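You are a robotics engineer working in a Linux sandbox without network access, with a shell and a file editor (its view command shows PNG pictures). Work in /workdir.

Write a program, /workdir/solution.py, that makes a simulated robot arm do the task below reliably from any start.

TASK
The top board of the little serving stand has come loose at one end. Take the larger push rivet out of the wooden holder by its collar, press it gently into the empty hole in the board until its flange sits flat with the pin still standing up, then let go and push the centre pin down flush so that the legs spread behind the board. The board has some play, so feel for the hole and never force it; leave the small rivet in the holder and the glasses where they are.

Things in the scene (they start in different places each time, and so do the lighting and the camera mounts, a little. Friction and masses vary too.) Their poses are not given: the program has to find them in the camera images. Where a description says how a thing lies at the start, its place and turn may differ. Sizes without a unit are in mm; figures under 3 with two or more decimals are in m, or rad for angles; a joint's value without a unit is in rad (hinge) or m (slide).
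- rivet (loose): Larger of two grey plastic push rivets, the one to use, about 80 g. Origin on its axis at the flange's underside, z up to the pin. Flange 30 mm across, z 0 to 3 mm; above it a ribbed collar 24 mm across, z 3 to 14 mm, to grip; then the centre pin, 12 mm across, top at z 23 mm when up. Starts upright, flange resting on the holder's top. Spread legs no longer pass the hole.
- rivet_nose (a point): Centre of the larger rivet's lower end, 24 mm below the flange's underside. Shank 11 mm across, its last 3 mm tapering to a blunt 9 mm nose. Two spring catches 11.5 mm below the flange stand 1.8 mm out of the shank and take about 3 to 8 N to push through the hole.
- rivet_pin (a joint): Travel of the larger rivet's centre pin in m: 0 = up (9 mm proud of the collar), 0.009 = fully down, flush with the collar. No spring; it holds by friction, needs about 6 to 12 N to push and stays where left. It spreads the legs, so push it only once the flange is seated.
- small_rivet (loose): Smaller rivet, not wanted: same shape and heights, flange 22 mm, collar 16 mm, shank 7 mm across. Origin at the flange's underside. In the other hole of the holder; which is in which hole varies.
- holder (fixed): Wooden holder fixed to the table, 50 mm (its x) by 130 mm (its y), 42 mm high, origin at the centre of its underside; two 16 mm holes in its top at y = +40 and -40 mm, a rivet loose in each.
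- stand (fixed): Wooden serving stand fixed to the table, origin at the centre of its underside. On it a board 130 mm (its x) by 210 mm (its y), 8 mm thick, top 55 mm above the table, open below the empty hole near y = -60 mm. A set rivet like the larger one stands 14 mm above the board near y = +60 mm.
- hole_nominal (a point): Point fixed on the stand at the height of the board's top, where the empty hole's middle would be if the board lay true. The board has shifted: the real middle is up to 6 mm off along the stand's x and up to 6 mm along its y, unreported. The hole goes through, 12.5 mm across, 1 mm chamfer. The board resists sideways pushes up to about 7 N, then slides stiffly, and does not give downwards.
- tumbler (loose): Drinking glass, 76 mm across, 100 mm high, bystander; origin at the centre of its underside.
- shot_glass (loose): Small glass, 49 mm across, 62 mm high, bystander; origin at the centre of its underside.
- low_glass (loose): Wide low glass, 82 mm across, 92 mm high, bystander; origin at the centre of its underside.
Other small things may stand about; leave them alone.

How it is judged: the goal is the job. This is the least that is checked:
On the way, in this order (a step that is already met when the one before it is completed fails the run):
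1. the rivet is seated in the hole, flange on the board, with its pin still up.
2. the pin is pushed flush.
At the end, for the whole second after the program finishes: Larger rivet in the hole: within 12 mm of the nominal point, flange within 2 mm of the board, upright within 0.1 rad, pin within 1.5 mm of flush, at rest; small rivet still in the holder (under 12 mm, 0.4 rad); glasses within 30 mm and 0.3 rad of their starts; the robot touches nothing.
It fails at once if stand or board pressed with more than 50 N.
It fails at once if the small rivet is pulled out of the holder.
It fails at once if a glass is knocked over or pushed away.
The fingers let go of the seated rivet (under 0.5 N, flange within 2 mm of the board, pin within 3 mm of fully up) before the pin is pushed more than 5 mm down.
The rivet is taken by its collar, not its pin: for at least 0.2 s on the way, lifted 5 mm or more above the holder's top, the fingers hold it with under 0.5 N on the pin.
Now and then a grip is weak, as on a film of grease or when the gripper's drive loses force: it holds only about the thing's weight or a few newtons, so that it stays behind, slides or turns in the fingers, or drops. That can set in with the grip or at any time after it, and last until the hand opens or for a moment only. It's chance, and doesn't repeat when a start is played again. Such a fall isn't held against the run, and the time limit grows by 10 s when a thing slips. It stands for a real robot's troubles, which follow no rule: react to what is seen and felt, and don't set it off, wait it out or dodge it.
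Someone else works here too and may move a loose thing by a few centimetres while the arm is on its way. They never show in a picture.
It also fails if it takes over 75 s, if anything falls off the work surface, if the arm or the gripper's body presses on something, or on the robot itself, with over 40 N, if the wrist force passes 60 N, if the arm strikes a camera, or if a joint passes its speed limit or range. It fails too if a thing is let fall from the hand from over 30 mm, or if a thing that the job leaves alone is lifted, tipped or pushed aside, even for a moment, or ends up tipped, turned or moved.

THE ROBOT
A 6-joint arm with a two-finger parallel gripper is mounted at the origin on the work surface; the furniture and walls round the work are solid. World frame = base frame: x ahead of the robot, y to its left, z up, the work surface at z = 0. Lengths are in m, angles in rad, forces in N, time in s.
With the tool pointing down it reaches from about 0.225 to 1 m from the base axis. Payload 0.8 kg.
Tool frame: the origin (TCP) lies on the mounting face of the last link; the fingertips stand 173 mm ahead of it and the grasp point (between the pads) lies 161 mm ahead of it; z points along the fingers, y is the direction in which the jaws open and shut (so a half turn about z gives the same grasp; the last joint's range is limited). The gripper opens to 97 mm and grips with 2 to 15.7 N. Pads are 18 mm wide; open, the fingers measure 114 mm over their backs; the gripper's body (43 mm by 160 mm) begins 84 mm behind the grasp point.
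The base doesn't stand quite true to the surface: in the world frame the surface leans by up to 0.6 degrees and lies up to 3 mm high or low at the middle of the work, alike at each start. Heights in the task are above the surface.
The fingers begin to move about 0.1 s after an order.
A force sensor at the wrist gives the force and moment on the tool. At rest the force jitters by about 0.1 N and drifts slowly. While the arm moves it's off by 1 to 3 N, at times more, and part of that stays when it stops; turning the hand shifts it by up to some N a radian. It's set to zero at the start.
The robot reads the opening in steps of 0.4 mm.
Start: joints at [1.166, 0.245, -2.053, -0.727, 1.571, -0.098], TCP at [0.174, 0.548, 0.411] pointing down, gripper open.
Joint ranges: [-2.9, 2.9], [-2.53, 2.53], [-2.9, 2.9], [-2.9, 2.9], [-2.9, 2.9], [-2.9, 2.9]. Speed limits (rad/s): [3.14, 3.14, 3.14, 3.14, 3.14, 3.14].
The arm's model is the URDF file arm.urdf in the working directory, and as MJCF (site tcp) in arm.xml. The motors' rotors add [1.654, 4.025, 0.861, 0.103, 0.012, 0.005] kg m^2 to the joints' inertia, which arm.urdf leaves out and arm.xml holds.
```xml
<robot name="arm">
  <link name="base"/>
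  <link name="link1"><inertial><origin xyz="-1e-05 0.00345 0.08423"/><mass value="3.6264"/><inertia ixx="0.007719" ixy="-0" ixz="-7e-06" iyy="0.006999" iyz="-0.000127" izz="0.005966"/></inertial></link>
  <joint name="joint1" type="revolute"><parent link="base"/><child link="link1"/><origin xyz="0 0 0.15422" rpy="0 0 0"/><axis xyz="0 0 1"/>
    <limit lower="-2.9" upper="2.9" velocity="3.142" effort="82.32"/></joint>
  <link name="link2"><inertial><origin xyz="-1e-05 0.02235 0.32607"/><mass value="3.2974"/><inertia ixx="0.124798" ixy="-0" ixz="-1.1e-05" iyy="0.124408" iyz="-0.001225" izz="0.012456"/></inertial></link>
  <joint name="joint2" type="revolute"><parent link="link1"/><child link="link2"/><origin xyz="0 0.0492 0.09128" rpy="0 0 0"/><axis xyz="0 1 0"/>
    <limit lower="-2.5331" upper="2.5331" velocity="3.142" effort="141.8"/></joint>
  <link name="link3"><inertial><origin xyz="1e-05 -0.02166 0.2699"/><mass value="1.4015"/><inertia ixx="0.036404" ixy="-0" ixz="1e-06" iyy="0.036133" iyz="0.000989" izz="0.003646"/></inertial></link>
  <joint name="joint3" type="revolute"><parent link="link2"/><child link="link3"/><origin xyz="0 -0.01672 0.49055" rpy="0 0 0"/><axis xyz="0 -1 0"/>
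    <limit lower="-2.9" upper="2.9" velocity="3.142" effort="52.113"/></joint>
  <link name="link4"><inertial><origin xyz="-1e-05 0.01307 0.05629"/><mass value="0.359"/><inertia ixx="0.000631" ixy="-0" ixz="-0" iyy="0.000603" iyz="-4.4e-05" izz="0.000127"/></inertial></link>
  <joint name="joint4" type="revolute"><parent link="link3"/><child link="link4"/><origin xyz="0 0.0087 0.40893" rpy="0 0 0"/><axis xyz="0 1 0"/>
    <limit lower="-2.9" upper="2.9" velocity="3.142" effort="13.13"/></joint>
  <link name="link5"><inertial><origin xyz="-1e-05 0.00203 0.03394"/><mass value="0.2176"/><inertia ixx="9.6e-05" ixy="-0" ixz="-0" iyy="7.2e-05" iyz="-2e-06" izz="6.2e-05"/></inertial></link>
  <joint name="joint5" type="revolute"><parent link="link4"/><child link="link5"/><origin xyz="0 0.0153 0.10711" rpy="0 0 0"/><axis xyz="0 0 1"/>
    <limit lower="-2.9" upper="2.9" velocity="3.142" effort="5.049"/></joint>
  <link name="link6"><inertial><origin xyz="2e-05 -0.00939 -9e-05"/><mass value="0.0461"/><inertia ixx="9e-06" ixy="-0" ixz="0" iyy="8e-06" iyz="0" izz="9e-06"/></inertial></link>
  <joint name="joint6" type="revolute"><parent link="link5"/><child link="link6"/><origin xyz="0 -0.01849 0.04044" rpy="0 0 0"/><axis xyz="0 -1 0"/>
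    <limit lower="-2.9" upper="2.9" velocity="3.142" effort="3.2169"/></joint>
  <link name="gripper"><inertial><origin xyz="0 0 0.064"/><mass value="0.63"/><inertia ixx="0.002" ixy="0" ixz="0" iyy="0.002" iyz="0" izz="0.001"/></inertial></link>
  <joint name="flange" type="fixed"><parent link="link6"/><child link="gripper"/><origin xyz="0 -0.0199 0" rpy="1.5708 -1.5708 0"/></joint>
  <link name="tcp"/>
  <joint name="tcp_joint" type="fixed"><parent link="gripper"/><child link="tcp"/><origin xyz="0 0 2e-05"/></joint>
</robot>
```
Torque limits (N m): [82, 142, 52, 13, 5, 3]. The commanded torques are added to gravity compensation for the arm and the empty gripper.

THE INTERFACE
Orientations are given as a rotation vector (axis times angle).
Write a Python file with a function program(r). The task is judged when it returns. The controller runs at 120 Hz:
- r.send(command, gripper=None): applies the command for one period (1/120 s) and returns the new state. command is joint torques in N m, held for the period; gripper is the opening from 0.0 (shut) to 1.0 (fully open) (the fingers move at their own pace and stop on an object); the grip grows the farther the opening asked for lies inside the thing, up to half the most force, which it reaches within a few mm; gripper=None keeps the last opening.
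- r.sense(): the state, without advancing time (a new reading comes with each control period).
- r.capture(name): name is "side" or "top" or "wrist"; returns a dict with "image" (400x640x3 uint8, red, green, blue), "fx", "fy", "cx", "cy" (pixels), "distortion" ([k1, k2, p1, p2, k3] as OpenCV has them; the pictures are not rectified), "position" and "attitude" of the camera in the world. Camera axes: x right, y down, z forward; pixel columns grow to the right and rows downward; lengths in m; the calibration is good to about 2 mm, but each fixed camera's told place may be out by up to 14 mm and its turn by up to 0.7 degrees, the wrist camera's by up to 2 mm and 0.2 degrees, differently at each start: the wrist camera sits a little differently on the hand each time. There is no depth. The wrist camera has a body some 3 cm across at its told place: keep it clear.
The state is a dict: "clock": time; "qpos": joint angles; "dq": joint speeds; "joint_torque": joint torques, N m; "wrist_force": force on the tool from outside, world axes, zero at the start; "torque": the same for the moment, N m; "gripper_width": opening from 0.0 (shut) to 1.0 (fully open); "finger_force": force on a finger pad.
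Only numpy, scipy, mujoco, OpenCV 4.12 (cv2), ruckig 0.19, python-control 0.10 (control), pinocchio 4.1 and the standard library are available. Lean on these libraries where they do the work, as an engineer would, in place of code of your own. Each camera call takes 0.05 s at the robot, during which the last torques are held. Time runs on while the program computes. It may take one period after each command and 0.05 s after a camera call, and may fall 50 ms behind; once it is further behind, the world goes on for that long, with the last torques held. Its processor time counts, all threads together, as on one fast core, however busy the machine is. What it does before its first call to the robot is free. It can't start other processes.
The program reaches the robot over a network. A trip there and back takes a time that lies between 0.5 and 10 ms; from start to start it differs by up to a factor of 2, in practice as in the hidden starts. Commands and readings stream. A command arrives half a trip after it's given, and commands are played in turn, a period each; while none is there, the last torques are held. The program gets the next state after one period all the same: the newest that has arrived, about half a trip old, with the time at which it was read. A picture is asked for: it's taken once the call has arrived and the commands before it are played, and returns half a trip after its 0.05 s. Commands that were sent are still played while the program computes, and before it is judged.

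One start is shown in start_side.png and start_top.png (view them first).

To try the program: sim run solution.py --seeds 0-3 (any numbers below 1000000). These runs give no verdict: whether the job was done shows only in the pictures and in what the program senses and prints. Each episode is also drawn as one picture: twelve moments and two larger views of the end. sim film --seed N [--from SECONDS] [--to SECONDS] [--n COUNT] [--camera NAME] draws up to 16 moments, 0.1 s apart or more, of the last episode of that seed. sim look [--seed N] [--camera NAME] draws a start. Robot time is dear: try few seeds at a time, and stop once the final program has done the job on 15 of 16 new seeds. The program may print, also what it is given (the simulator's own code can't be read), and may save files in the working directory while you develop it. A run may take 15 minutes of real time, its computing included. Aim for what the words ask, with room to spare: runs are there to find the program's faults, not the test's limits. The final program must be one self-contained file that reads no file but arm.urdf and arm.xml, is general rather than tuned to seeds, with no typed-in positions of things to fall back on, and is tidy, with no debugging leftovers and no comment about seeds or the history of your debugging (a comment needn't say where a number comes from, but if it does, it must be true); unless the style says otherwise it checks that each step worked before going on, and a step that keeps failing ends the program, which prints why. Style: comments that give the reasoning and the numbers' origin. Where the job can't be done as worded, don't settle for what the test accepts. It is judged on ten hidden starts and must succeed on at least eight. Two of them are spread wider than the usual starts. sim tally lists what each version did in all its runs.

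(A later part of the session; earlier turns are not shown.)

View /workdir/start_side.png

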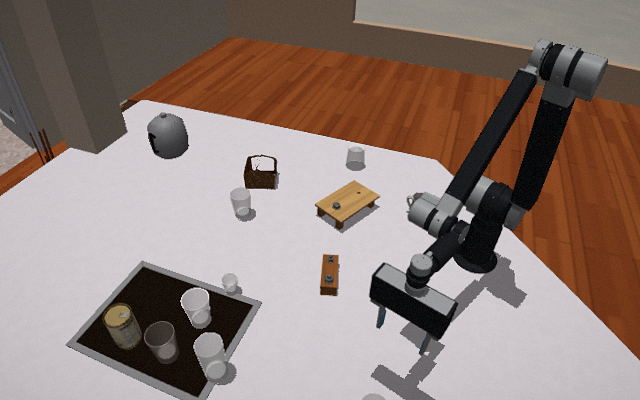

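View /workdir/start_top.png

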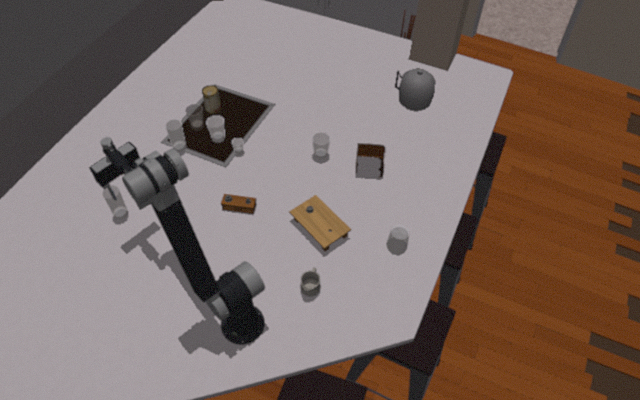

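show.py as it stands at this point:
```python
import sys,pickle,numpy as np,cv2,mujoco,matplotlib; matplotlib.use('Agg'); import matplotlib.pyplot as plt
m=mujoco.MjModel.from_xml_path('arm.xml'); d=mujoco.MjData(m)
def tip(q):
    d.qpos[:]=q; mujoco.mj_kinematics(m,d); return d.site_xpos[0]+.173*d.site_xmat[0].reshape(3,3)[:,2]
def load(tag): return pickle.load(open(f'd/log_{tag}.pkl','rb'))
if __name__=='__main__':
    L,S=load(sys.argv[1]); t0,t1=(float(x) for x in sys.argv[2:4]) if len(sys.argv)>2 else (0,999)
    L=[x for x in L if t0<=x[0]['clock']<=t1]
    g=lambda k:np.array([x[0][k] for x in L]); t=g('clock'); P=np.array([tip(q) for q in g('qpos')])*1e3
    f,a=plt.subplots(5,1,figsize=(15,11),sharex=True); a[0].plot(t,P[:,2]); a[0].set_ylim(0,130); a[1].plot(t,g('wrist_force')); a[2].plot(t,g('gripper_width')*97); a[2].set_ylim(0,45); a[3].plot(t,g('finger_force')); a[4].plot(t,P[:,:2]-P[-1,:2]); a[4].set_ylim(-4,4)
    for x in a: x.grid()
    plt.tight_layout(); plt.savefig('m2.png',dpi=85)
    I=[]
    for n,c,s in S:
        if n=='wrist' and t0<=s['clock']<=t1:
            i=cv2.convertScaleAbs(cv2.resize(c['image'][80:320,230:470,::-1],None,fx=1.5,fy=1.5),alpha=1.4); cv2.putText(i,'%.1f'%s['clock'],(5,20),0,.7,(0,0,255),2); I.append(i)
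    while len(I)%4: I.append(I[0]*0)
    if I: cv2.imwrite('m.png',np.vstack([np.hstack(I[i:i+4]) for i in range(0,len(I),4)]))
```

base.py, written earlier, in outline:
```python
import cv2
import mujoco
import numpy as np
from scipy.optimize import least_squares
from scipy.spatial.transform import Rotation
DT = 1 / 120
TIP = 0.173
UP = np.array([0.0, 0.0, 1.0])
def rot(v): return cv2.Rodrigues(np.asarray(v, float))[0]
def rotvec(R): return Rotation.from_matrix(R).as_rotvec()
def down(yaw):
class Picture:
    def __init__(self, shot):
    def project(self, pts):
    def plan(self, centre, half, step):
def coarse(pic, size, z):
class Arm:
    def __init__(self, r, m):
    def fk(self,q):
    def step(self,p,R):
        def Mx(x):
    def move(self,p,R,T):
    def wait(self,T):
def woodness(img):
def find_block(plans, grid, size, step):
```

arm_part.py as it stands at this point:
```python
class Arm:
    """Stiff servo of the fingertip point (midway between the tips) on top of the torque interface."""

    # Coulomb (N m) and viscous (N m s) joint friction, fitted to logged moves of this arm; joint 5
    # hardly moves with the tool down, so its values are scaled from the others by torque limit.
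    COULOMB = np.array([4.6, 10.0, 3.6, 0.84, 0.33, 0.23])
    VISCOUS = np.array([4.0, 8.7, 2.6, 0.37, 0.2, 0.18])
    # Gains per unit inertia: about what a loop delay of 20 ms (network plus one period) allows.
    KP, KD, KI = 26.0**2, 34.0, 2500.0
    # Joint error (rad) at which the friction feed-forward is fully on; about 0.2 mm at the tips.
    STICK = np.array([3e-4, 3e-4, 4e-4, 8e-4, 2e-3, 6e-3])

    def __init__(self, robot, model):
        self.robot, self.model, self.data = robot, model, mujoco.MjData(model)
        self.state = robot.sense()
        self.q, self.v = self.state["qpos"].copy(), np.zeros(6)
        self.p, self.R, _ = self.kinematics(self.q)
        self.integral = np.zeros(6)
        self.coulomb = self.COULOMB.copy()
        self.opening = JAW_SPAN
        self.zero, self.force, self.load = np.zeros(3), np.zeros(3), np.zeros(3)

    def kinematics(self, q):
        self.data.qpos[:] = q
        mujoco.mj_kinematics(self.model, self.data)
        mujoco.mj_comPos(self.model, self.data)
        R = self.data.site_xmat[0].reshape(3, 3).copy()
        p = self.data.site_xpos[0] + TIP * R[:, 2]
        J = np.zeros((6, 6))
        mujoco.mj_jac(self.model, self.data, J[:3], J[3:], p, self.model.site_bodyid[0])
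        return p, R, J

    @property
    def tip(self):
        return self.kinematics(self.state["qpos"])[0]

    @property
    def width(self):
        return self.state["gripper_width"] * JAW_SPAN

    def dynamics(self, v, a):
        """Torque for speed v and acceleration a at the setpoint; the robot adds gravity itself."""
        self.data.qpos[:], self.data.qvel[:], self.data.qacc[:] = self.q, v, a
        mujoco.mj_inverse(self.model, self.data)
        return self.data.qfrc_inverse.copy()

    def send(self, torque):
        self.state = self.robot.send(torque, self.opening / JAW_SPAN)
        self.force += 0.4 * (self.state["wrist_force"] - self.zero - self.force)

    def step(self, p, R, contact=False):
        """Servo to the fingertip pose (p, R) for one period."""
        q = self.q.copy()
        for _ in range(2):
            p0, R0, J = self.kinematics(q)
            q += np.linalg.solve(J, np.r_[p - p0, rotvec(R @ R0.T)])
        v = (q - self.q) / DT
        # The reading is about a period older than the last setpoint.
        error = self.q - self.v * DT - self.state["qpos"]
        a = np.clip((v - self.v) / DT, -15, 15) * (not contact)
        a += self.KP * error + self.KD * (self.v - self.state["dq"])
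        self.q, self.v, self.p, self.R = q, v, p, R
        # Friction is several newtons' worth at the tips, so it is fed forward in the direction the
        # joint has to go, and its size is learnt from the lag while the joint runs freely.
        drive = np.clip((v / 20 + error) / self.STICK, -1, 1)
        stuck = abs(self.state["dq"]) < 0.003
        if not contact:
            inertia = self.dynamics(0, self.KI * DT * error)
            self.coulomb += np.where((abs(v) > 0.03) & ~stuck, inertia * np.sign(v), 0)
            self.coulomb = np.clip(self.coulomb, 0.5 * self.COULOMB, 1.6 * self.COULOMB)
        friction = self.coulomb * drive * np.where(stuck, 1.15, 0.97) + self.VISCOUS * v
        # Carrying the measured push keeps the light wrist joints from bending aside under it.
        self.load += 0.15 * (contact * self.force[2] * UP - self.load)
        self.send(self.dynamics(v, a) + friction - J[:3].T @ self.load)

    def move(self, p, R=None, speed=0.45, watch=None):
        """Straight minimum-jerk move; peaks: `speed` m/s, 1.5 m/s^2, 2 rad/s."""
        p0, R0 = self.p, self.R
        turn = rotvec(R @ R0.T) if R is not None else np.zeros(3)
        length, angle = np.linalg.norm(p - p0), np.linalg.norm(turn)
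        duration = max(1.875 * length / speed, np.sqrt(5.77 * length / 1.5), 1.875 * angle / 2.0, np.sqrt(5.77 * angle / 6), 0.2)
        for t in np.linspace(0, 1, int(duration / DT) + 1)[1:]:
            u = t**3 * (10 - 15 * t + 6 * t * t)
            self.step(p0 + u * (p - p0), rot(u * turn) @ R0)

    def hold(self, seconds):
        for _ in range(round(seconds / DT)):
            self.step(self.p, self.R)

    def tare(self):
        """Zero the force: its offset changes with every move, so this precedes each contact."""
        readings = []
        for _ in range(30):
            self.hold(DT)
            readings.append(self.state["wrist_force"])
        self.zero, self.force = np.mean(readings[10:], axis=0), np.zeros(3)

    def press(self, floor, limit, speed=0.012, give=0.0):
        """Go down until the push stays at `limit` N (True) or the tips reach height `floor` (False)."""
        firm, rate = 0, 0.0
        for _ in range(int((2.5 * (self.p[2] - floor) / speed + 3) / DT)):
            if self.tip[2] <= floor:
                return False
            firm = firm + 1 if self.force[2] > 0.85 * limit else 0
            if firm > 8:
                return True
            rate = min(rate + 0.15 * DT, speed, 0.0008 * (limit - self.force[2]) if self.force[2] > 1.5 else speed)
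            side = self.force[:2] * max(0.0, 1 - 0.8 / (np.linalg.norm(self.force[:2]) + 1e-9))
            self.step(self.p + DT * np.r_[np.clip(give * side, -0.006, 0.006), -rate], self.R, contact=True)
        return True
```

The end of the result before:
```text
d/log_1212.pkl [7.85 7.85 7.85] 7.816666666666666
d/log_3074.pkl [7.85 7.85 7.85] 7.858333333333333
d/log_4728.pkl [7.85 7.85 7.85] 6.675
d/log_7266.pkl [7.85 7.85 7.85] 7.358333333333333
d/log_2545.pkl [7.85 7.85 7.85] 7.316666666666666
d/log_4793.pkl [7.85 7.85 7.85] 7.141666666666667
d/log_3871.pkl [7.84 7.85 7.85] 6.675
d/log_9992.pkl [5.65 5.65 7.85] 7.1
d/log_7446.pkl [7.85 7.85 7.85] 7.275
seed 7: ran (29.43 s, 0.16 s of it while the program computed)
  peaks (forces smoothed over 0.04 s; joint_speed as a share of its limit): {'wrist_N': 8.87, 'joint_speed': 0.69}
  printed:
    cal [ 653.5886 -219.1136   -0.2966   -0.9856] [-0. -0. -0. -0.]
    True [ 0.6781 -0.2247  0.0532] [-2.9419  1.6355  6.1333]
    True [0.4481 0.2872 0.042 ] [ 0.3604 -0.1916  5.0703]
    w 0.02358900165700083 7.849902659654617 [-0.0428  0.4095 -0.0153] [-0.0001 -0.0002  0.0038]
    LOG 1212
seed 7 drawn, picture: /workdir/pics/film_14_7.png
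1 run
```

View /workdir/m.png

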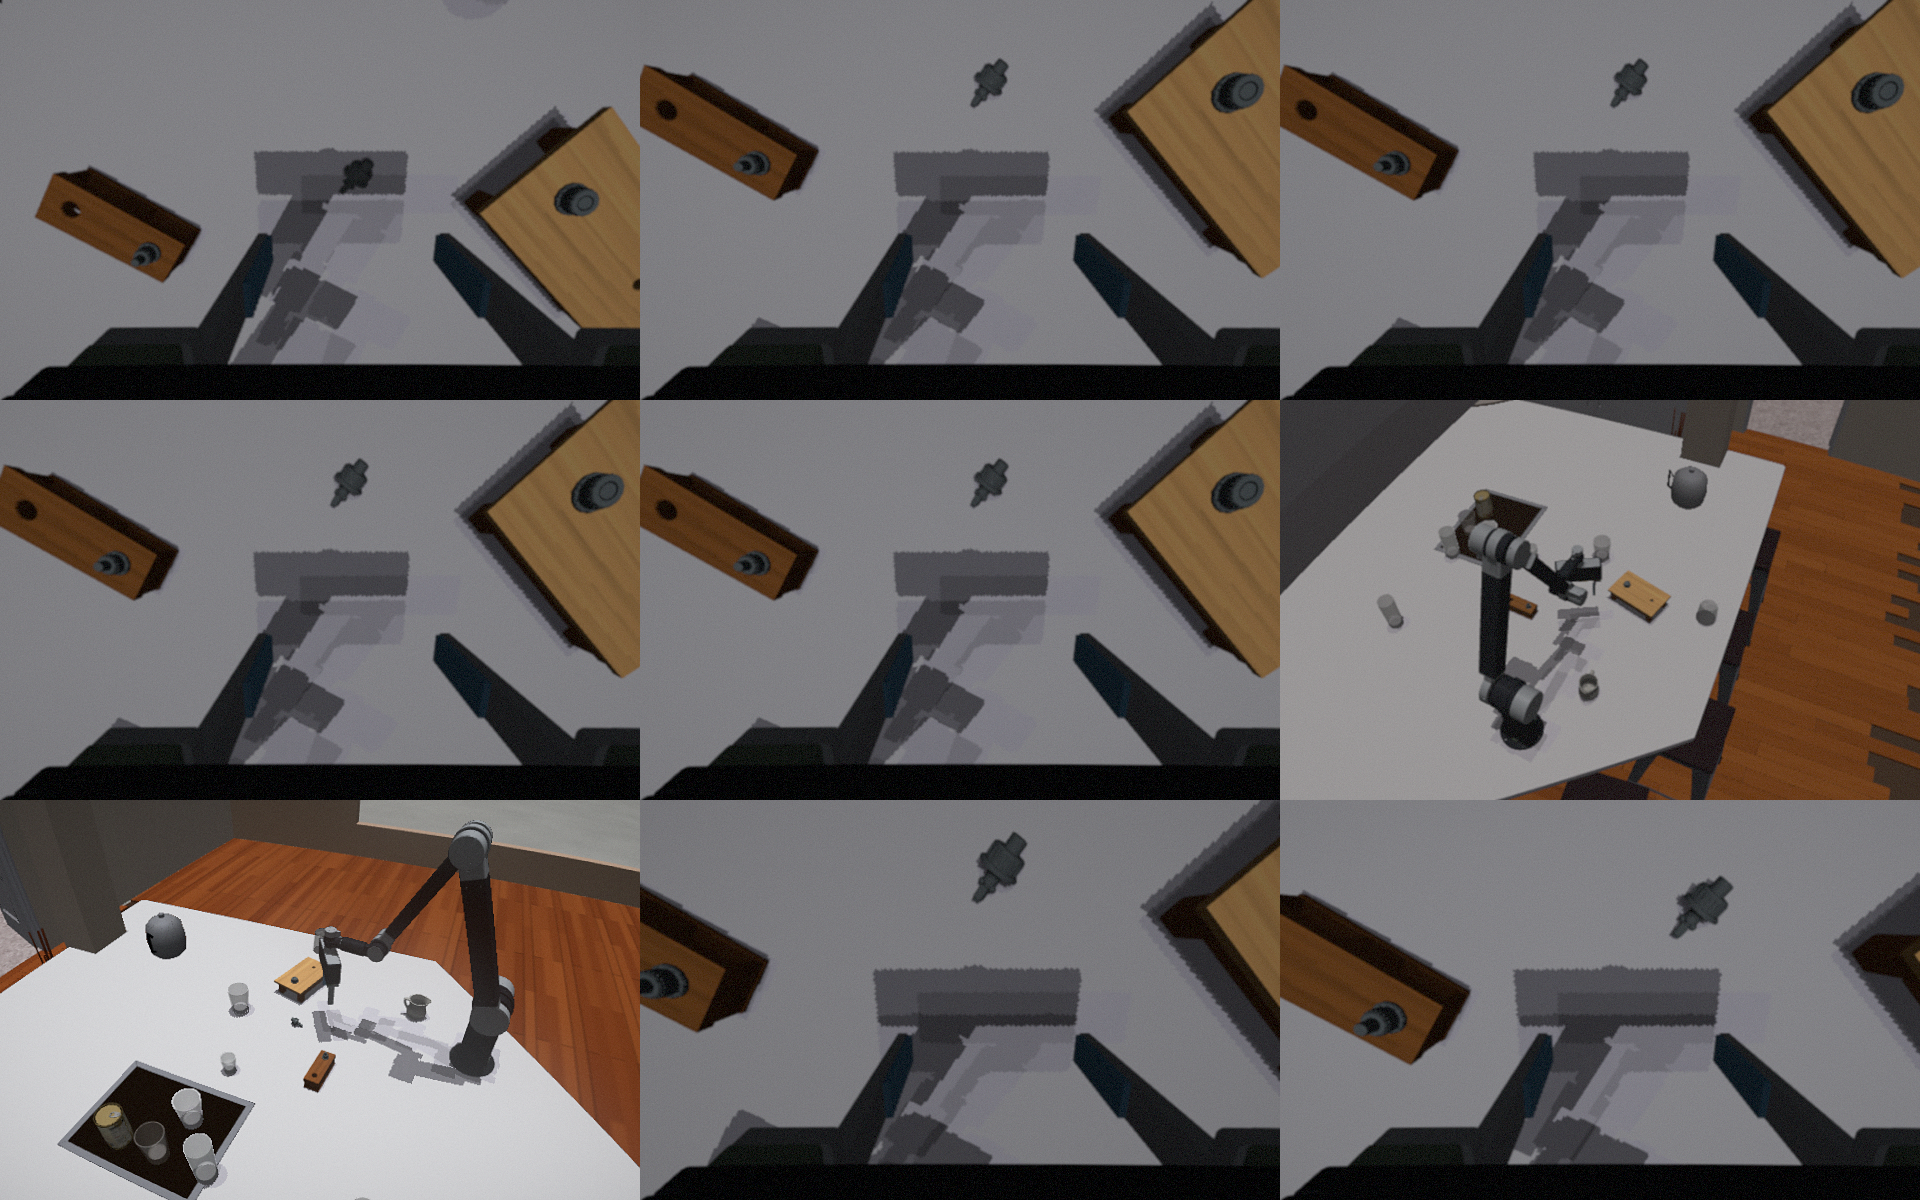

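```bash
cd /workdir; cp d/log_1212.pkl d/drop1.pkl; python - <<'E'
from show import *
from base import *
L,S=load('1212')
o=[]
for k in (-10,-5,-2,-1):
    P=Picture(S[k][1]); img,g=P.plan([.565,.088,.013],.05,.00025); o.append(img[...,::-1]); print(P.p)
P=Picture(S[-3][1]); o.append(cv2.resize(P.image[203:243,276:316,::-1],(401,401))//2)
cv2.imwrite('m.png',cv2.convertScaleAbs(np.hstack(o),alpha=1.8))
E
sim film --seed 7 --from 28 --to 29 --n 1 --camera wrist
```

View /workdir/m.png

```text
[0.63578551 0.12083554 0.29328819]
[0.56426919 0.06850058 0.28860114]
[0.56427599 0.06849957 0.21371322]
[0.56384164 0.11869119 0.21379115]
picture: /workdir/pics/part_0_7.png
```

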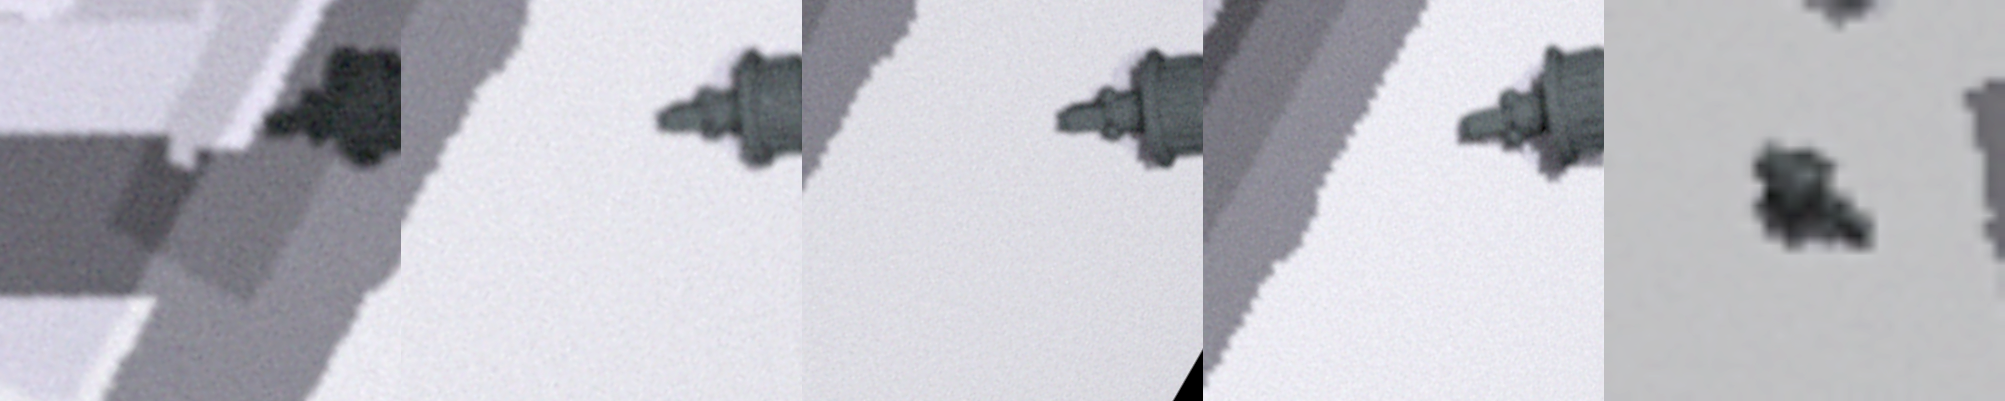

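```bash
cd /workdir; cat > solution.py <<'E'
"""Set the larger push rivet in the serving stand's loose board.

1. The fixed cameras give the stand and the holder to a few centimetres.
2. The wrist camera, held straight above each, gives the hole and the rivet; heights are felt.
3. The rivet is taken by its collar, felt into the hole with a light touch, and pressed home.
4. The hand lets go, shuts, and pushes the pin flush with its fingertips.
Each step is checked by camera, jaw width or the height at which the force rises. If the rivet
slips, it is looked for and taken again. Lengths are in m; sizes of things are from the task text.
"""
import cv2
import mujoco
import numpy as np
from scipy.spatial.transform import Rotation

cv2.setNumThreads(1)  # all threads' processor time counts, so more threads gain nothing

DT = 1 / 120
UP = np.array([0.0, 0.0, 1.0])
TIP = 0.173  # fingertips ahead of the TCP
JAW_SPAN = 0.097

BOARD_SIZE, BOARD_TOP, HOLE_SPACING = (0.130, 0.210), 0.055, 0.120
HOLDER_SIZE, HOLDER_TOP, SEAT_SPACING = (0.050, 0.130), 0.042, 0.080

# The rivet along its axis, from the flange's underside, and as cylinders (from, to, radius).
NOSE, CATCHES, FLANGE, COLLAR, PIN = -0.024, -0.0115, 0.003, 0.014, 0.023
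SECTIONS = [(NOSE, 0, 0.005), (0, FLANGE, 0.015), (FLANGE, COLLAR, 0.012), (COLLAR, PIN, 0.006)]
# The two ways it can lie on its side, as (slope of the axis, height of the origin): on the
# flange's rim and the nose, atan(10.5 / 24), or on the rim and the collar's edge, -atan(3 / 11).
NOSE_DOWN, NOSE_UP = (0.412, 0.0137), (-0.266, 0.0153)

# Tips 1 mm above the flange: the pads cover nearly all the collar, and if the grip is weak the
# rivet can slide up only 1 mm before the tips push on the flange itself.
GRIP_HEIGHT = FLANGE + 0.001
JAWS_ROUND_RIVET = 0.038  # 4 mm clear of the flange on each side, yet over the 50 mm holder
JAWS_ON_FLANGE = 0.0265  # between the collar's 24 mm and the flange's 30 mm
LOOK_HEIGHT = 0.135  # fingertips well above the tallest glass (100 mm)
CARRY_HEIGHT = 0.155  # the same for the nose, 28 mm below the tips and up to 19 mm more after a slip

FEEL_FORCE = 3.5  # above the 1 to 3 N that the sensor may be off by in motion
SEAT_FORCE = 15.0  # the catches take up to 8 N
PIN_FORCES = (20.0, 28.0)  # the pin takes up to 12 N; the board may be pressed with 50 N


class GiveUp(Exception):
    """The job can't go on; the message says why."""


class Slip(Exception):
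    """The rivet is not held as it should be and has to be found and taken again."""


# ---------------------------------------------------------------- geometry

def rot(vector):
    return Rotation.from_rotvec(vector).as_matrix()


def rotvec(matrix):
    return Rotation.from_matrix(matrix).as_rotvec()


def down(yaw, lean=0.0):
    """Tool pointing down, its camera side facing `yaw`, its fingers swung that way by `lean`."""
    return rot(yaw * UP) @ np.diag([1.0, -1.0, -1.0]) @ rot([0, lean, 0])


def bearing(point):
    return np.arctan2(point[1], point[0])


def at_height(point, z):
    return np.array([point[0], point[1], z])


def apart(a, b):
    """Horizontal distance."""
    return np.linalg.norm((a - b)[:2])


def rivet_axis(yaw, slope):
    return np.array([np.cos(yaw) * np.cos(slope), np.sin(yaw) * np.cos(slope), np.sin(slope)])


class Block:
    """A rectangle seen from above; `yaw` is the direction of its short side."""

    def __init__(self, centre, yaw, size):
        self.centre, self.yaw, self.size = centre, yaw, np.array(size)

    @classmethod
    def through(cls, a, b, size):
        """The block whose two holes are at a and b."""
        return cls((a + b) / 2, bearing(b - a) + np.pi / 2, size)

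    def outside(self, points):
        """How far the points lie outside the edge (negative inside)."""
        local = (points - self.centre) @ rot(self.yaw * UP)
        return (abs(local[..., :2]) - self.size / 2).max(-1)


# ---------------------------------------------------------------- vision

class Picture:
    """A camera image, balanced so that the lit table top is 1 in each colour."""

    def __init__(self, shot):
        image = shot["image"].astype(np.float32)
        pixels = image[::6, ::6].reshape(-1, 3)
        level = pixels.sum(1)
        pale = (np.ptp(pixels, axis=1) < 0.1 * level) & (level > np.percentile(level, 40))
        self.image = image / np.median(pixels[pale] if pale.any() else pixels, axis=0)
        self.focal, self.middle = np.array([shot["fx"], shot["fy"]]), np.array([shot["cx"], shot["cy"]])
        self.distortion = shot["distortion"]
        self.position, self.R = np.array(shot["position"], float), rot(shot["attitude"])

    def plan(self, centre, half, step):
        """The image redrawn to scale on the level plane through `centre`, and each cell's place."""
        count = round(half / step)
        ticks = np.arange(-count, count + 1) * step
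        grid = np.stack(np.broadcast_arrays(centre[0] + ticks, centre[1] + ticks[:, None], centre[2]), -1)
        rays = (grid - self.position) @ self.R
        x, y = rays[..., 0] / rays[..., 2], rays[..., 1] / rays[..., 2]
        k1, k2, p1, p2, k3 = self.distortion
        r2 = np.minimum(x * x + y * y, 2.0)  # past the image's corners the polynomial would fold back
        radial = 1 + r2 * (k1 + r2 * (k2 + r2 * k3))
        bent = np.stack([x * radial + 2 * p1 * x * y + p2 * (r2 + 2 * x * x),
                         y * radial + 2 * p2 * x * y + p1 * (r2 + 2 * y * y)], -1)
        pixels = (bent * self.focal + self.middle).astype(np.float32)
        return cv2.remap(self.image, pixels, None, cv2.INTER_LINEAR, borderValue=(1, 1, 1)), grid


def match_block(maps, grid, size):
    """The place where a rectangle of wood with none round it fits all the wood maps best."""
    step = grid[0, 1, 0] - grid[0, 0, 0]
    reach = int(0.6 * np.hypot(*size) / step) + 5
    cells = grid[:2 * reach + 1, :2 * reach + 1]
    yaws = np.arange(12) * np.pi / 12
    scores = []
    for yaw in yaws:
        outside = Block(cells[reach, reach], yaw, size).outside(cells)
        inside, ring = outside < 0, (outside > 0.012) & (outside < 0.035)
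        kernel = (inside / inside.sum() - ring / ring.sum()).astype(np.float32)
        # The cameras' told poses may each be out by some 3 cm here, so each peak is widened.
        wide = [cv2.dilate(cv2.filter2D(wood, -1, kernel), np.ones((9, 9))) for wood in maps]
        scores.append(cv2.GaussianBlur(np.mean(wide, axis=0), (0, 0), 2))
    k, i, j = np.unravel_index(np.argmax(scores), np.shape(scores))
    if scores[k][i, j] < 0.25:  # a clear view from both cameras scores 0.6 to 0.95
        raise GiveUp(f"the fixed cameras show no wooden block of {size} m")
    return Block(grid[i, j], yaws[k], size)


def find_blocks(pictures):
    """Rough places of the stand and the holder from the fixed cameras."""
    step, maps = 0.006, []
    for picture in pictures:
        # The half of the arm's reach that lies ahead of it, at about the height of both tops.
        image, grid = picture.plan([0.5, 0, 0.05], 0.66, step)
        # Red minus blue is near 0 on the table and on grey things, 0.3 and more on the wood.
        wood = np.clip((image[..., 0] - image[..., 2] - 0.12) / 0.15, 0, 1)
        wood = cv2.morphologyEx(wood, cv2.MORPH_CLOSE, np.ones((3, 3)))
        # The floor is wooden too: drop patches over twice the board's area.
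        _, labels, stats, _ = cv2.connectedComponentsWithStats((wood > 0.5).astype(np.uint8))
        wood[(labels > 0) & (stats[labels, cv2.CC_STAT_AREA] * step**2 > 0.07)] = 0
        maps.append(wood)
    stand = match_block(maps, grid, BOARD_SIZE)
    for wood in maps:
        wood[stand.outside(grid) < 0.01] = 0
    return stand, match_block(maps, grid, HOLDER_SIZE)


def grey_discs(picture, centre, half, least, most):
    """Middles of the roundish grey spots in wood whose width is between `least` and `most`."""
    step = 0.0005
    image, grid = picture.plan(centre, half, step)
    image = cv2.GaussianBlur(image, (0, 0), 1.5)
    # Colour divided by brightness stays much the same in the hand's shadow.
    warmth = (image[..., 0] - image[..., 2]) / (image.sum(2) + 0.02)
    if (warmth > 0.08).mean() < 0.02:
        return []
    wood = warmth > 0.45 * np.median(warmth[warmth > 0.08])
    contours, tree = cv2.findContours(wood.astype(np.uint8), cv2.RETR_CCOMP, cv2.CHAIN_APPROX_NONE)
    discs = []
    for contour, (_, _, _, parent) in zip(contours, tree[0]):
        narrow, wide = sorted((np.array(cv2.minAreaRect(contour)[1]) - 1) * step)
        if parent >= 0 and least < narrow < most and wide < narrow + 0.008:
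            m = cv2.moments(contour)
            discs.append(grid[0, 0] + np.array([m["m10"], m["m01"], 0]) / m["m00"] * step)
    return discs


def edge_features(level, contrast):
    """Edge directions, with and without their sign; edges stronger than `contrast` count alike."""
    level = cv2.GaussianBlur(level, (0, 0), 1.2)
    gx, gy = cv2.Sobel(level, -1, 1, 0, scale=1 / 8), cv2.Sobel(level, -1, 0, 1, scale=1 / 8)
    norm = np.sqrt(gx * gx + gy * gy + contrast**2)
    gx, gy = gx / norm, gy / norm
    return np.dstack([gx, gy, gx * gx - gy * gy, 2 * gx * gy])


def outline_template(eye, origin, axis, plane, step):
    """Edge features of a lying rivet's outline as seen from `eye`, on the plan at height `plane`."""
    reach = int(0.034 / step)
    side = np.cross(axis, UP) / np.linalg.norm(axis[:2])
    angles = np.linspace(0, 2 * np.pi, 24, endpoint=False)[:, None]
    circle = np.cos(angles) * side + np.sin(angles) * np.cross(axis, side)
    mask = np.full((2 * reach + 1,) * 2, 255, np.uint8)
    for start, end, radius in SECTIONS:
        rays = np.vstack([origin + z * axis + radius * circle for z in (start, end)]) - eye
        cells = (eye + rays * (plane - eye[2]) / rays[:, 2:] - origin)[:, :2] / step + reach
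        cv2.fillConvexPoly(mask, cv2.convexHull(np.rint(cells * 16).astype(np.int32)), 0, cv2.LINE_8, 4)
    features = edge_features(mask.astype(np.float32) / 255, 0.4)
    return features / np.linalg.norm(features[..., :2], axis=2).sum() / 1.5


def match_lying(pictures, near, half, step, yaws, rests, allowed=None):
    """Best (score, origin, yaw, rest) of a rivet lying on the surface at `near`, within `half`.

    Its outline is matched on edges, since the rivet is about as dark as its own shadow. The red
    channel is used because wood and table are both bright in it.
    """
    centre = near + 0.014 * UP
    plans = [picture.plan(centre, half + 0.034, step) for picture in pictures]
    features = [edge_features(np.log(image[..., 0] + 0.03), 0.02) for image, _ in plans]
    reach = int(0.034 / step)
    grid = plans[0][1][reach:-reach, reach:-reach]
    weight = allowed(grid) if allowed else 1
    found = []
    for rest in rests:
        origin = near + rest[1] * UP
        for yaw in yaws:
            templates = [outline_template(p.position, origin, rivet_axis(yaw, rest[0]), centre[2], step)
                         for p in pictures]
            score = weight * np.mean([cv2.matchTemplate(f, t, cv2.TM_CCORR)
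                                      for f, t in zip(features, templates)], axis=0)
            cell = np.unravel_index(score.argmax(), score.shape)
            found.append((score[cell], at_height(grid[cell], origin[2]), yaw, rest))
    return max(found, key=lambda fit: fit[0])


# ---------------------------------------------------------------- motion

class Arm:
    """Stiff servo of the point midway between the fingertips, on top of the torque interface."""

    # Coulomb (N m) and viscous (N m s) joint friction, fitted to logged moves of this arm; joint 5
    # hardly moves with the tool down, so its values are scaled from the others by torque limit.
    COULOMB = np.array([4.6, 10.0, 3.6, 0.8, 0.33, 0.23])
    VISCOUS = np.array([4.0, 8.7, 2.6, 0.37, 0.2, 0.18])
    # Gains per unit inertia, about what a loop delay of 20 ms (network plus a period) allows.
    KP, KD, KI = 26.0**2, 34.0, 2500.0
    # Joint error (rad) at which the friction feed-forward is fully on; 0.2 to 0.4 mm at the tips.
    STICK = np.array([3e-4, 3e-4, 4e-4, 8e-4, 2e-3, 6e-3])

    def __init__(self, robot, model):
        self.robot, self.model, self.data = robot, model, mujoco.MjData(model)
        self.state = robot.sense()
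        self.q, self.v = np.array(self.state["qpos"]), np.zeros(6)  # joint setpoint
        self.p, self.R, _ = self.kinematics(self.q)  # fingertip setpoint
        self.coulomb = self.COULOMB.copy()
        self.opening = JAW_SPAN
        self.zero, self.force, self.load = np.zeros(3), np.zeros(3), 0.0
        self.last_held = self.p  # where the fingers last had something between them

    @property
    def tip(self):
        return self.kinematics(self.state["qpos"])[0]

    @property
    def width(self):
        return self.state["gripper_width"] * JAW_SPAN

    def kinematics(self, q):
        self.data.qpos[:] = q
        mujoco.mj_kinematics(self.model, self.data)
        mujoco.mj_comPos(self.model, self.data)
        R = self.data.site_xmat[0].reshape(3, 3).copy()
        p = self.data.site_xpos[0] + TIP * R[:, 2]
        J = np.zeros((6, 6))
        mujoco.mj_jac(self.model, self.data, J[:3], J[3:], p, self.model.site_bodyid[0])
        return p, R, J

    def solve(self, q, p, R):
        """Joint angles for a fingertip pose close to that of q, and the Jacobian there."""
        for _ in range(2):
            p0, R0, J = self.kinematics(q)
            q = q + np.linalg.solve(J, np.r_[p - p0, rotvec(R @ R0.T)])
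        return q, J

    def dynamics(self, v, a):
        """Torque for speed v and acceleration a at the setpoint; the robot adds gravity itself."""
        self.data.qpos[:], self.data.qvel[:], self.data.qacc[:] = self.q, v, a
        mujoco.mj_inverse(self.model, self.data)
        return self.data.qfrc_inverse.copy()

    def send(self, torque):
        self.state = self.robot.send(torque, self.opening / JAW_SPAN)
        self.force += 0.4 * (self.state["wrist_force"] - self.zero - self.force)
        if self.opening == 0 and self.width > 0.022:
            self.last_held = self.p

    def step(self, p, R, contact=False):
        """Servo to the fingertip pose (p, R) for one period."""
        q, J = self.solve(self.q, p, R)
        v = (q - self.q) / DT
        error = self.q - self.v * DT - self.state["qpos"]  # the reading is about a period old
        a = self.KP * error + self.KD * (self.v - self.state["dq"])
        if not contact:  # in contact the setpoint follows the force, whose noise is no acceleration
            a += np.clip((v - self.v) / DT, -15, 15)
        self.q, self.v, self.p, self.R = q, v, p, R

        # Friction is worth some 15 N at the tips, so it is fed forward the way each joint has to
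        # go, with more to break away, and its size is learnt from the lag in free motion.
        stuck = abs(self.state["dq"]) < 0.003
        if not contact:
            self.coulomb += ((abs(v) > 0.03) & ~stuck) * np.sign(v) * self.dynamics(0, self.KI * DT * error)
            self.coulomb = np.clip(self.coulomb, 0.5 * self.COULOMB, 1.6 * self.COULOMB)
        drive = np.clip((v / 20 + error) / self.STICK, -1, 1)
        friction = self.coulomb * drive * np.where(stuck, 1.15, 0.97) + self.VISCOUS * v

        # Bearing the measured push keeps the light wrist joints from bending aside under it.
        self.load += 0.15 * (contact * self.force[2] - self.load)
        self.send(self.dynamics(v, a) + friction - J[2] * self.load)

    def move(self, p, R=None, speed=0.45):
        """Straight minimum-jerk move, checked against the joints' ranges and speeds beforehand."""
        p0, R0 = self.p, self.R
        turn = np.zeros(3) if R is None else rotvec(R @ R0.T)

        def pose(u):
            return p0 + u * (p - p0), rot(u * turn) @ R0

        path = [self.q]
        for u in np.linspace(0, 1, 13)[1:]:
            path.append(self.solve(path[-1], *pose(u))[0])
        if (abs(np.array(path)) > self.model.jnt_range[:, 1] - 0.05).any():
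            raise GiveUp(f"the place {p.round(3)} is out of the arm's reach")
        # Minimum jerk peaks at 1.875 L / T and 5.77 L / T^2. Joints stay under 2.1 rad/s (two thirds
        # of their limit) and 6 rad/s^2, the hand under 1.5 m/s^2.
        length, angle = np.linalg.norm(p - p0), 12 * abs(np.diff(path, axis=0)).max()
        duration = max(1.875 * max(length / speed, angle / 2.1), np.sqrt(5.77 * max(length / 1.5, angle / 6)), 0.2)
        for t in np.linspace(0, 1, int(duration / DT) + 1)[1:]:
            self.step(*pose(t**3 * (10 - 15 * t + 6 * t * t)))

    def rise(self, z, speed=0.45):
        if self.p[2] < z:
            self.move(at_height(self.p, z), speed=speed)

    def hold(self, seconds):
        for _ in range(round(seconds / DT)):
            self.step(self.p, self.R)

    def jaws(self, opening):
        """Set the opening and wait until the fingers have come to rest."""
        self.opening = opening
        self.hold(0.15)  # they begin to move after 0.1 s
        for _ in range(12):
            before = self.width
            self.hold(0.1)
            if abs(self.width - before) < 0.0005:
                break

    def tare(self):
        """Zero the force: its offset changes with every move, so this precedes each contact."""
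        self.hold(0.08)
        readings = []
        for _ in range(18):
            self.hold(DT)
            readings.append(self.state["wrist_force"])
        self.zero, self.force = np.mean(readings, axis=0), np.zeros(3)

    def press(self, floor, limit):
        """Go down gently to the height `floor`; True if stopped short by a push of about `limit` N.

        The speed, 12 mm/s at most, falls as the push nears the limit. Sideways the hand gives way
        to anything over 0.8 N, far below the 7 N that would shift the board.
        """
        firm, rate = 0, 0.0
        for _ in range(int(((self.p[2] - floor) / 0.004 + 3) / DT)):
            if self.tip[2] <= floor:
                return False
            firm = firm + 1 if self.force[2] > 0.85 * limit else 0
            if firm > 8:  # longer than the sensor's spikes last
                break
            wanted = 0.0008 * (limit - self.force[2]) if self.force[2] > 1.5 else 0.012
            rate = min(rate + 0.15 * DT, wanted, 0.012)
            side = self.force[:2] * max(0.0, 1 - 0.8 / (np.linalg.norm(self.force[:2]) + 1e-9))
            self.step(self.p + DT * np.r_[np.clip(0.002 * side, -0.006, 0.006), -rate], self.R, contact=True)
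        return True


# ---------------------------------------------------------------- the job

class Job:
    def __init__(self, robot, model):
        self.robot, self.arm = robot, Arm(robot, model)
        self.camera_error = np.zeros(3)  # told minus true place of the wrist camera, tool axes
        self.stand, self.holder = find_blocks([self.picture("side"), self.picture("top")])
        self.camera = self.arm.R.T @ (self.picture().position - self.arm.p)  # from the tips, tool axes
        self.hole = self.set_rivet = self.seat = None  # the seat is the rivet's place in the holder

    def say(self, text):
        print(f"{self.arm.state['clock']:5.1f} s  {text}")

    # ---- looking and feeling

    def picture(self, name="wrist"):
        self.arm.send(np.zeros(6))  # while the program looks and computes, friction holds the arm still
        picture = Picture(self.robot.capture(name))
        if name == "wrist":
            picture.position -= self.arm.R @ self.camera_error
        return picture

    def view(self, point, height=LOOK_HEIGHT, turn=0.0):
        """A picture from straight above the point, where its height has no effect on its place."""
        R = down(bearing(point) + turn)
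        self.arm.rise(LOOK_HEIGHT)
        self.arm.move(at_height(point - R @ self.camera, height), R)
        self.arm.hold(0.2)
        return self.picture()

    def find_pair(self, centre, spacing, wanted, other):
        """Two discs `spacing` apart, their widths in the ranges `wanted` and `other`."""
        for height, turn in ((0.19, 0.0), (0.24, 0.8), (0.24, -0.8)):  # turning moves the hand's shadow
            picture = self.view(centre, height, turn)
            for a in grey_discs(picture, centre, 0.14, *wanted):
                for b in grey_discs(picture, centre, 0.14, *other):
                    if abs(apart(a, b) - spacing) < 0.012:
                        return a, b
        raise GiveUp(f"the wrist camera does not show the holes and rivets expected near {centre.round(2)}")

    def find_disc(self, near, widths, turn=0.0):
        """The middle of the disc within 8 mm of `near`, seen from straight above, or None."""
        discs = grey_discs(self.view(near, turn=turn), near, 0.03, *widths)
        return next((disc for disc in discs if apart(disc, near) < 0.008), None)

    def find_upright_rivet(self, near):
        return self.find_disc(near, (0.026, 0.036))  # the small rivet's flange is 22 mm

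    def descend(self, point, R):
        """Go over the point at a safe height, then straight down to it."""
        self.arm.move(at_height(point, self.arm.p[2]), R)
        self.arm.move(point, speed=0.3)

    def feel_height(self, point, R):
        """Height of the tips on the surface at `point`, whose own z may be out by 3 mm plus the lean."""
        self.descend(point + 0.010 * UP, R)
        self.arm.tare()
        if not self.arm.press(point[2] - 0.010, FEEL_FORCE):
            raise GiveUp(f"no surface was felt at {point.round(3)}")
        return self.arm.tip[2]

    def survey_stand(self):
        rough, self.set_rivet = self.find_pair(at_height(self.stand.centre, BOARD_TOP), HOLE_SPACING,
                                               (0.006, 0.017), (0.024, 0.038))
        self.stand = Block.through(rough, self.set_rivet, BOARD_SIZE)
        # The camera's mounting error turns with the hand and the hole does not, so two views a
        # quarter turn apart give both: seen = hole + R error.
        for turns in ((1.6, 0.0), (-1.6, 0.3)):
            rows, seen = [], []
            for turn in turns:
                seen.append(self.find_disc(rough, (0.008, 0.016), turn))
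                rows.append(np.c_[np.eye(2), self.arm.R[:2, :2]])
            if all(disc is not None for disc in seen):
                solution = np.linalg.solve(np.vstack(rows), np.array(seen)[:, :2].ravel())
                if np.linalg.norm(solution[2:]) < 0.005:  # 2 mm and 0.2 degrees are to be expected
                    break
        else:
            raise GiveUp("close views of the hole are missing or disagree")
        self.hole, self.camera_error[:2] = at_height(solution, BOARD_TOP), solution[2:]
        # Fingers on either side of the hole give the board's height, to which all depths refer.
        self.arm.opening = JAWS_ROUND_RIVET
        self.hole[2] = self.feel_height(self.hole, down(bearing(self.hole)))
        self.say(f"hole at {self.hole.round(4)}")

    def survey_holder(self):
        self.arm.opening = JAW_SPAN
        self.seat, small = self.find_pair(at_height(self.holder.centre, HOLDER_TOP), SEAT_SPACING,
                                          (0.026, 0.036), (0.017, 0.026))
        self.holder = Block.through(self.seat, small, HOLDER_SIZE)

    # ---- handling the rivet

    def check_grip(self, when):
        """The jaws tell the 24 mm collar from the 12 mm pin, the 30 mm flange and thin air."""
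        if abs(self.arm.width - 0.024) > 0.002:
            raise Slip(f"the jaws are {1000 * self.arm.width:.1f} mm apart {when}")

    def grip(self):
        self.arm.jaws(0.0)
        self.check_grip("on gripping")
        if self.arm.state["finger_force"] < 7.0:  # a sound grip reads 7.85 N
            raise Slip(f"the grip is only {self.arm.state['finger_force']:.1f} N")

    def take_from_holder(self, rivet):
        self.arm.opening = JAWS_ROUND_RIVET
        self.seat = at_height(rivet, self.feel_height(rivet, down(bearing(rivet))))
        self.arm.move(self.seat + GRIP_HEIGHT * UP)
        self.arm.hold(0.1)
        self.grip()
        # The grip is checked at 20 mm, while the nose is still in the holder and can drop back.
        self.arm.move(self.arm.p + 0.020 * UP, speed=0.08)
        self.arm.hold(0.1)
        self.check_grip("on lifting")
        self.say("rivet taken by its collar")

    def feel_for_hole(self, R, nose):
        """Carry the rivet to the board and ease its nose, at `nose` from the tips, into the hole."""
        arm = self.arm
        arm.rise(CARRY_HEIGHT)
        arm.move(at_height(self.hole - nose, CARRY_HEIGHT), R)
        # Tip height at which the nose meets the board. A rivet that has slid down the pads meets it
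        # up to 10 mm sooner; caught by its pin, up to 10 mm sooner again.
        level = self.hole[2] - nose[2] + (0.010 if arm.width < 0.018 else 0.0)
        # Nose and chamfer catch the hole within 2.75 mm. If the first try misses, rings of tries
        # follow, starting across the jaws, the one direction in which the rivet can swing.
        offsets = [np.zeros(3)] + [radius * rivet_axis(bearing(R[:, 0]) + 2 * np.pi * k / count, 0)
                                   for radius, count, order in ((0.0035, 6, (0, 3, 1, 4, 2, 5)), (0.007, 12, range(12)))
                                   for k in order]
        for tries, offset in enumerate(offsets):
            if arm.width < 0.008:
                raise Slip("the rivet has fallen")
            # Until the board itself has been felt, allow for the whole possible slide.
            above = at_height(self.hole - nose + offset, level + (0.013 if tries < 2 else 0.003))
            arm.rise(above[2])
            arm.move(above, speed=0.3)
            arm.tare()
            blocked = arm.press(level - 0.008, FEEL_FORCE)
            if arm.width > 0.008 and (not blocked or arm.tip[2] < level - 0.004):
                self.say(f"nose in the hole at try {tries + 1}")
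                return
            level = max(level, arm.tip[2])
        raise GiveUp("the hole could not be felt; the rivet is still in the hand")

    def grip_in_hole(self, rivet):
        """Take hold of a rivet that stands in the board's hole, on its catches or lower."""
        self.arm.opening = JAWS_ROUND_RIVET
        self.descend(rivet + 0.040 * UP, down(bearing(rivet)))
        # On its catches the collar spans 14.5 to 25.5 mm. If it is seated already, the jaws shut on
        # the pin or on nothing, and seating goes on with the tips on the flange.
        self.arm.move(rivet + (FLANGE - CATCHES + 0.003) * UP, speed=0.06)
        self.arm.jaws(0.0)

    def seat_rivet(self):
        """Press the catches through until the flange lies on the board, and let go."""
        arm, board = self.arm, self.hole[2]
        arm.hold(0.05)
        blocked = arm.width > 0.022 and arm.press(board + 0.001, SEAT_FORCE)
        if not blocked or arm.tip[2] - board > GRIP_HEIGHT + 0.0005:
            # The rivet has slid in the pads, so their height says nothing of the flange's. Loosen
            # the jaws and push on the flange itself, which needs no friction.
            arm.rise(arm.tip[2] + 0.001)
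            arm.jaws(JAWS_ON_FLANGE)
            blocked = arm.press(board + 0.001, SEAT_FORCE)
        height = arm.tip[2] - board
        arm.move(arm.tip + 0.0002 * UP)  # take the load off
        if not blocked or height > GRIP_HEIGHT + 0.0005:
            raise Slip(f"the rivet is not seated, the tips stopping {1000 * height:.1f} mm above the board")
        self.say(f"flange seated, tips {1000 * height:.1f} mm above the board")

    def let_go(self):
        """Open and draw back along the fingers."""
        self.arm.jaws(JAWS_ROUND_RIVET)
        if self.arm.p[2] < LOOK_HEIGHT:
            self.arm.move(self.arm.p - 0.03 * self.arm.R[:, 2])
        self.arm.rise(LOOK_HEIGHT)
        self.arm.opening = JAW_SPAN

    def push_pin(self):
        arm = self.arm
        for force in PIN_FORCES:
            rivet = self.find_upright_rivet(self.hole)
            if rivet is None:
                raise GiveUp("the seated rivet is not to be seen in the hole")
            arm.opening = 0.0
            self.descend(rivet + (PIN + 0.005) * UP, down(bearing(rivet)))
            arm.tare()
            # The shut tips are wider than the pin, so they stop on the collar when it is flush.
            blocked = arm.press(rivet[2] + COLLAR - 0.002, force)
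            proud = arm.tip[2] - rivet[2] - COLLAR
            arm.move(arm.p + 0.002 * UP)
            arm.rise(LOOK_HEIGHT)
            if blocked and abs(proud) < 0.0007:
                self.say(f"pin pushed to {1000 * proud:+.1f} mm from flush")
                return
        raise GiveUp(f"the pin stops {1000 * proud:+.1f} mm from flush")

    # ---- a rivet that has fallen on its side

    def find_lying_rivet(self):
        """(origin, yaw, rest) of the fallen rivet, looked for from where it was lost onwards."""
        lost = self.arm.last_held
        table = (self.hole[2] - BOARD_TOP + self.seat[2] - HOLDER_TOP) / 2

        def on_table(points):  # and far enough from stand and holder for the fingers
            return (self.stand.outside(points) > 0.025) & (self.holder.outside(points) > 0.025)

        def on_board(points):
            return (self.stand.outside(points) < 0) & (np.linalg.norm((points - self.set_rivet)[..., :2], axis=-1) > 0.03)

        onward = rivet_axis(bearing(self.hole - self.seat), 0)
        across = np.cross(onward, UP)
        for shift in (0.04 * onward, 0.2 * onward, 0.07 * onward + 0.14 * across, 0.07 * onward - 0.14 * across):
            picture = self.view(lost + shift, 0.2)
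            fits = [match_lying([picture], at_height(lost + shift, z), 0.12, 0.0012,
                                np.arange(24) * np.pi / 12, [NOSE_DOWN], allowed)
                    for z, allowed in ((table, on_table), (self.hole[2], on_board))]
            score, origin, _, rest = max(fits, key=lambda fit: fit[0])
            print("DBG coarse", score, origin)
            if score < 0.3:
                continue
            # Two close views, 8 cm apart, tell which end is down and set the rivet off from its shadow.
            surface = origin - rest[1] * UP
            side = 0.04 * rivet_axis(bearing(origin) + np.pi / 2, 0)
            views = [self.view(origin + side), self.view(origin - side)]
            _, origin, yaw, _ = match_lying(views, surface, 0.02, 0.001, np.arange(36) * np.pi / 18, [NOSE_DOWN, NOSE_UP])
            score, origin, yaw, rest = match_lying(views, at_height(origin, surface[2]), 0.005, 0.0005,
                                                   yaw + np.linspace(-0.15, 0.15, 11), [NOSE_DOWN, NOSE_UP])
            print("DBG fine", score, origin, yaw, rest, surface)
            if score > 0.3:
                return origin, yaw, rest
        raise GiveUp("the fallen rivet was not found anywhere the fingers can get at it")

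    def stand_up_lying_rivet(self):
        """Pick the fallen rivet up by its collar and leave it standing in the board's hole."""
        arm = self.arm
        origin, yaw, rest = self.find_lying_rivet()
        self.say(f"rivet lies at {origin.round(3)}")
        # Jaws across the rivet, camera on the pin's side. Joint 6 lacks 0.3 rad of a half turn
        # either way; in that gap the closing jaws turn the rivet the rest of the way.
        turn = np.clip((yaw - bearing(origin) + np.pi) % (2 * np.pi) - np.pi, -2.75, 2.75)
        if rest is NOSE_UP:
            # It can't be stood up from a grip taken this way. A light push on the shank rocks it
            # over the flange's rim onto its nose, and the next round takes it from there.
            shank = origin - 0.021 * rivet_axis(yaw, 0)
            arm.opening = 0.0
            self.descend(shank + 0.02 * UP, down(bearing(origin) + turn))
            arm.tare()
            arm.press(origin[2] - rest[1] + 0.015, FEEL_FORCE)
            arm.rise(LOOK_HEIGHT, speed=0.15)
            arm.move(arm.p, down(bearing(arm.p)))
            return
        # Leaning 0.17 rad towards the pin keeps the hand's body above the 100 mm glasses both
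        # here and at the board, where the hand leans 0.99 rad with the rivet upright.
        lean, yaw = 0.17, bearing(origin) + turn
        R, axis = down(yaw, -lean), rivet_axis(yaw, rest[0])
        # The pads' 18 mm wide ends cover the collar's middle line and pass 1.5 mm clear of the flange.
        tips = origin + (FLANGE + 0.0015) * axis + 0.009 * R[:, 0] + 0.002 * R[:, 2]
        corner = 0.009 * np.sin(lean)  # the pads' lower corner touches first
        expected = origin[2] - rest[1] + corner
        arm.opening = JAWS_ROUND_RIVET + 0.004
        correction = (self.feel_height(at_height(tips, expected), R) - expected) * UP
        arm.move(tips + correction)
        arm.hold(0.1)
        try:
            self.grip()
            nose = R.T @ (origin + NOSE * axis - tips)
            arm.rise(CARRY_HEIGHT)
            # Lean sideways, with joint 5: leaning outwards would lower the forearm to the table.
            upright = down(bearing(self.hole) + np.copysign(np.pi / 2, turn), rest[0] + lean - np.pi / 2)
            arm.move(arm.p, down(bearing(arm.p) + np.copysign(np.pi / 2, turn)))
            self.feel_for_hole(upright, upright @ nose)
        except Slip as slip:
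            self.say(slip)
        self.let_go()
        arm.move(at_height(arm.p, CARRY_HEIGHT), down(bearing(arm.p)))

    # ---- the whole

    def place_rivet(self):
        """Bring the rivet from wherever it is now until it is seated in the board and let go."""
        arm, last_place = self.arm, self.seat
        for _ in range(6):
            try:
                at_hole = apart(last_place, self.hole) < 0.06
                near = self.hole if at_hole else self.seat
                rivet = self.find_upright_rivet(near) if apart(last_place, near) < 0.06 else None
                if rivet is None:
                    self.stand_up_lying_rivet()
                    last_place = arm.last_held
                    continue
                if at_hole:
                    self.grip_in_hole(rivet)
                else:
                    self.take_from_holder(rivet)
                    self.feel_for_hole(down(bearing(self.hole)), (NOSE - GRIP_HEIGHT) * UP)
                    self.check_grip("at the hole")
                self.seat_rivet()
                self.let_go()
                return
            except Slip as slip:
                self.say(f"{slip}; looking for the rivet")
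                last_place = arm.last_held
                self.let_go()
        raise GiveUp("the rivet could not be seated in six attempts")

    def run(self):
        self.survey_stand()
        self.survey_holder()
        self.place_rivet()
        self.push_pin()
        self.arm.hold(0.2)
        self.say("done")


def program(r):
    model = mujoco.MjModel.from_xml_path("arm.xml")
    model.opt.gravity[:] = 0  # the robot compensates gravity itself
    model.opt.disableflags |= mujoco.mjtDisableBit.mjDSBL_CONSTRAINT
    try:
        Job(r, model).run()
    except GiveUp as reason:
        print(f"Stopped: {reason}.")
    r.send(np.zeros(6))  # the last torques are held, and with none the arm stays where it is
E
python - <<'E'
import numpy as np
from solution import *
# check lean conventions
lean=.17;R=down(0,-lean);ax=rivet_axis(0,NOSE_DOWN[0]);print(R.round(2))
for l in (NOSE_DOWN[0]+lean-np.pi/2,-(NOSE_DOWN[0]+lean-np.pi/2)): U=down(0,l); print(l,(U@R.T@ax).round(3),U[:,0].round(2),U[:,2].round(2))
import show,time
L,S=show.load('1212'); Ps=[Picture(S[k][1]) for k in (-5,-2,-1)]
t=time.time();print(match_lying(Ps[:1],np.array([.56,.07,0]),.12,.0012,np.arange(24)*np.pi/12,[NOSE_DOWN]),time.time()-t)
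for r in (NOSE_DOWN,NOSE_UP):
  t=time.time();print(match_lying(Ps[1:],np.array([.6,.065,-.002]),.02,.001,np.arange(36)*np.pi/18,[r]),time.time()-t)
  t=time.time();print(match_lying(Ps[1:],np.array([.6,.065,-.002]),.005,.0005,np.linspace(-.3,.3,21),[r]),time.time()-t)
E
```

```text
[[ 0.99  0.   -0.17]
 [ 0.   -1.    0.  ]
 [-0.17  0.   -0.99]]
-0.9887963267948966 [ 0.918  0.    -0.396] [ 0.55  0.   -0.84] [-0.84  0.   -0.55]
0.9887963267948966 [-0.  0.  1.] [0.55 0.   0.84] [ 0.84  0.   -0.55]
(np.float32(0.76127166), array([0.6032, 0.0652, 0.0137]), np.float64(0.0), (0.412, 0.0137)) 0.16181015968322754
(np.float32(0.7657285), array([0.603 , 0.065 , 0.0117]), np.float64(6.1086523819801535), (0.412, 0.0137)) 0.17041969299316406
(np.float32(0.73667955), array([0.603 , 0.065 , 0.0117]), np.float64(-0.12), (0.412, 0.0137)) 0.15836596488952637
(np.float32(0.7314129), array([0.603 , 0.065 , 0.0133]), np.float64(6.1086523819801535), (-0.266, 0.0153)) 0.1723020076751709
(np.float32(0.6024668), array([0.603 , 0.0655, 0.0133]), np.float64(-0.18), (-0.266, 0.0153)) 0.16176939010620117
```

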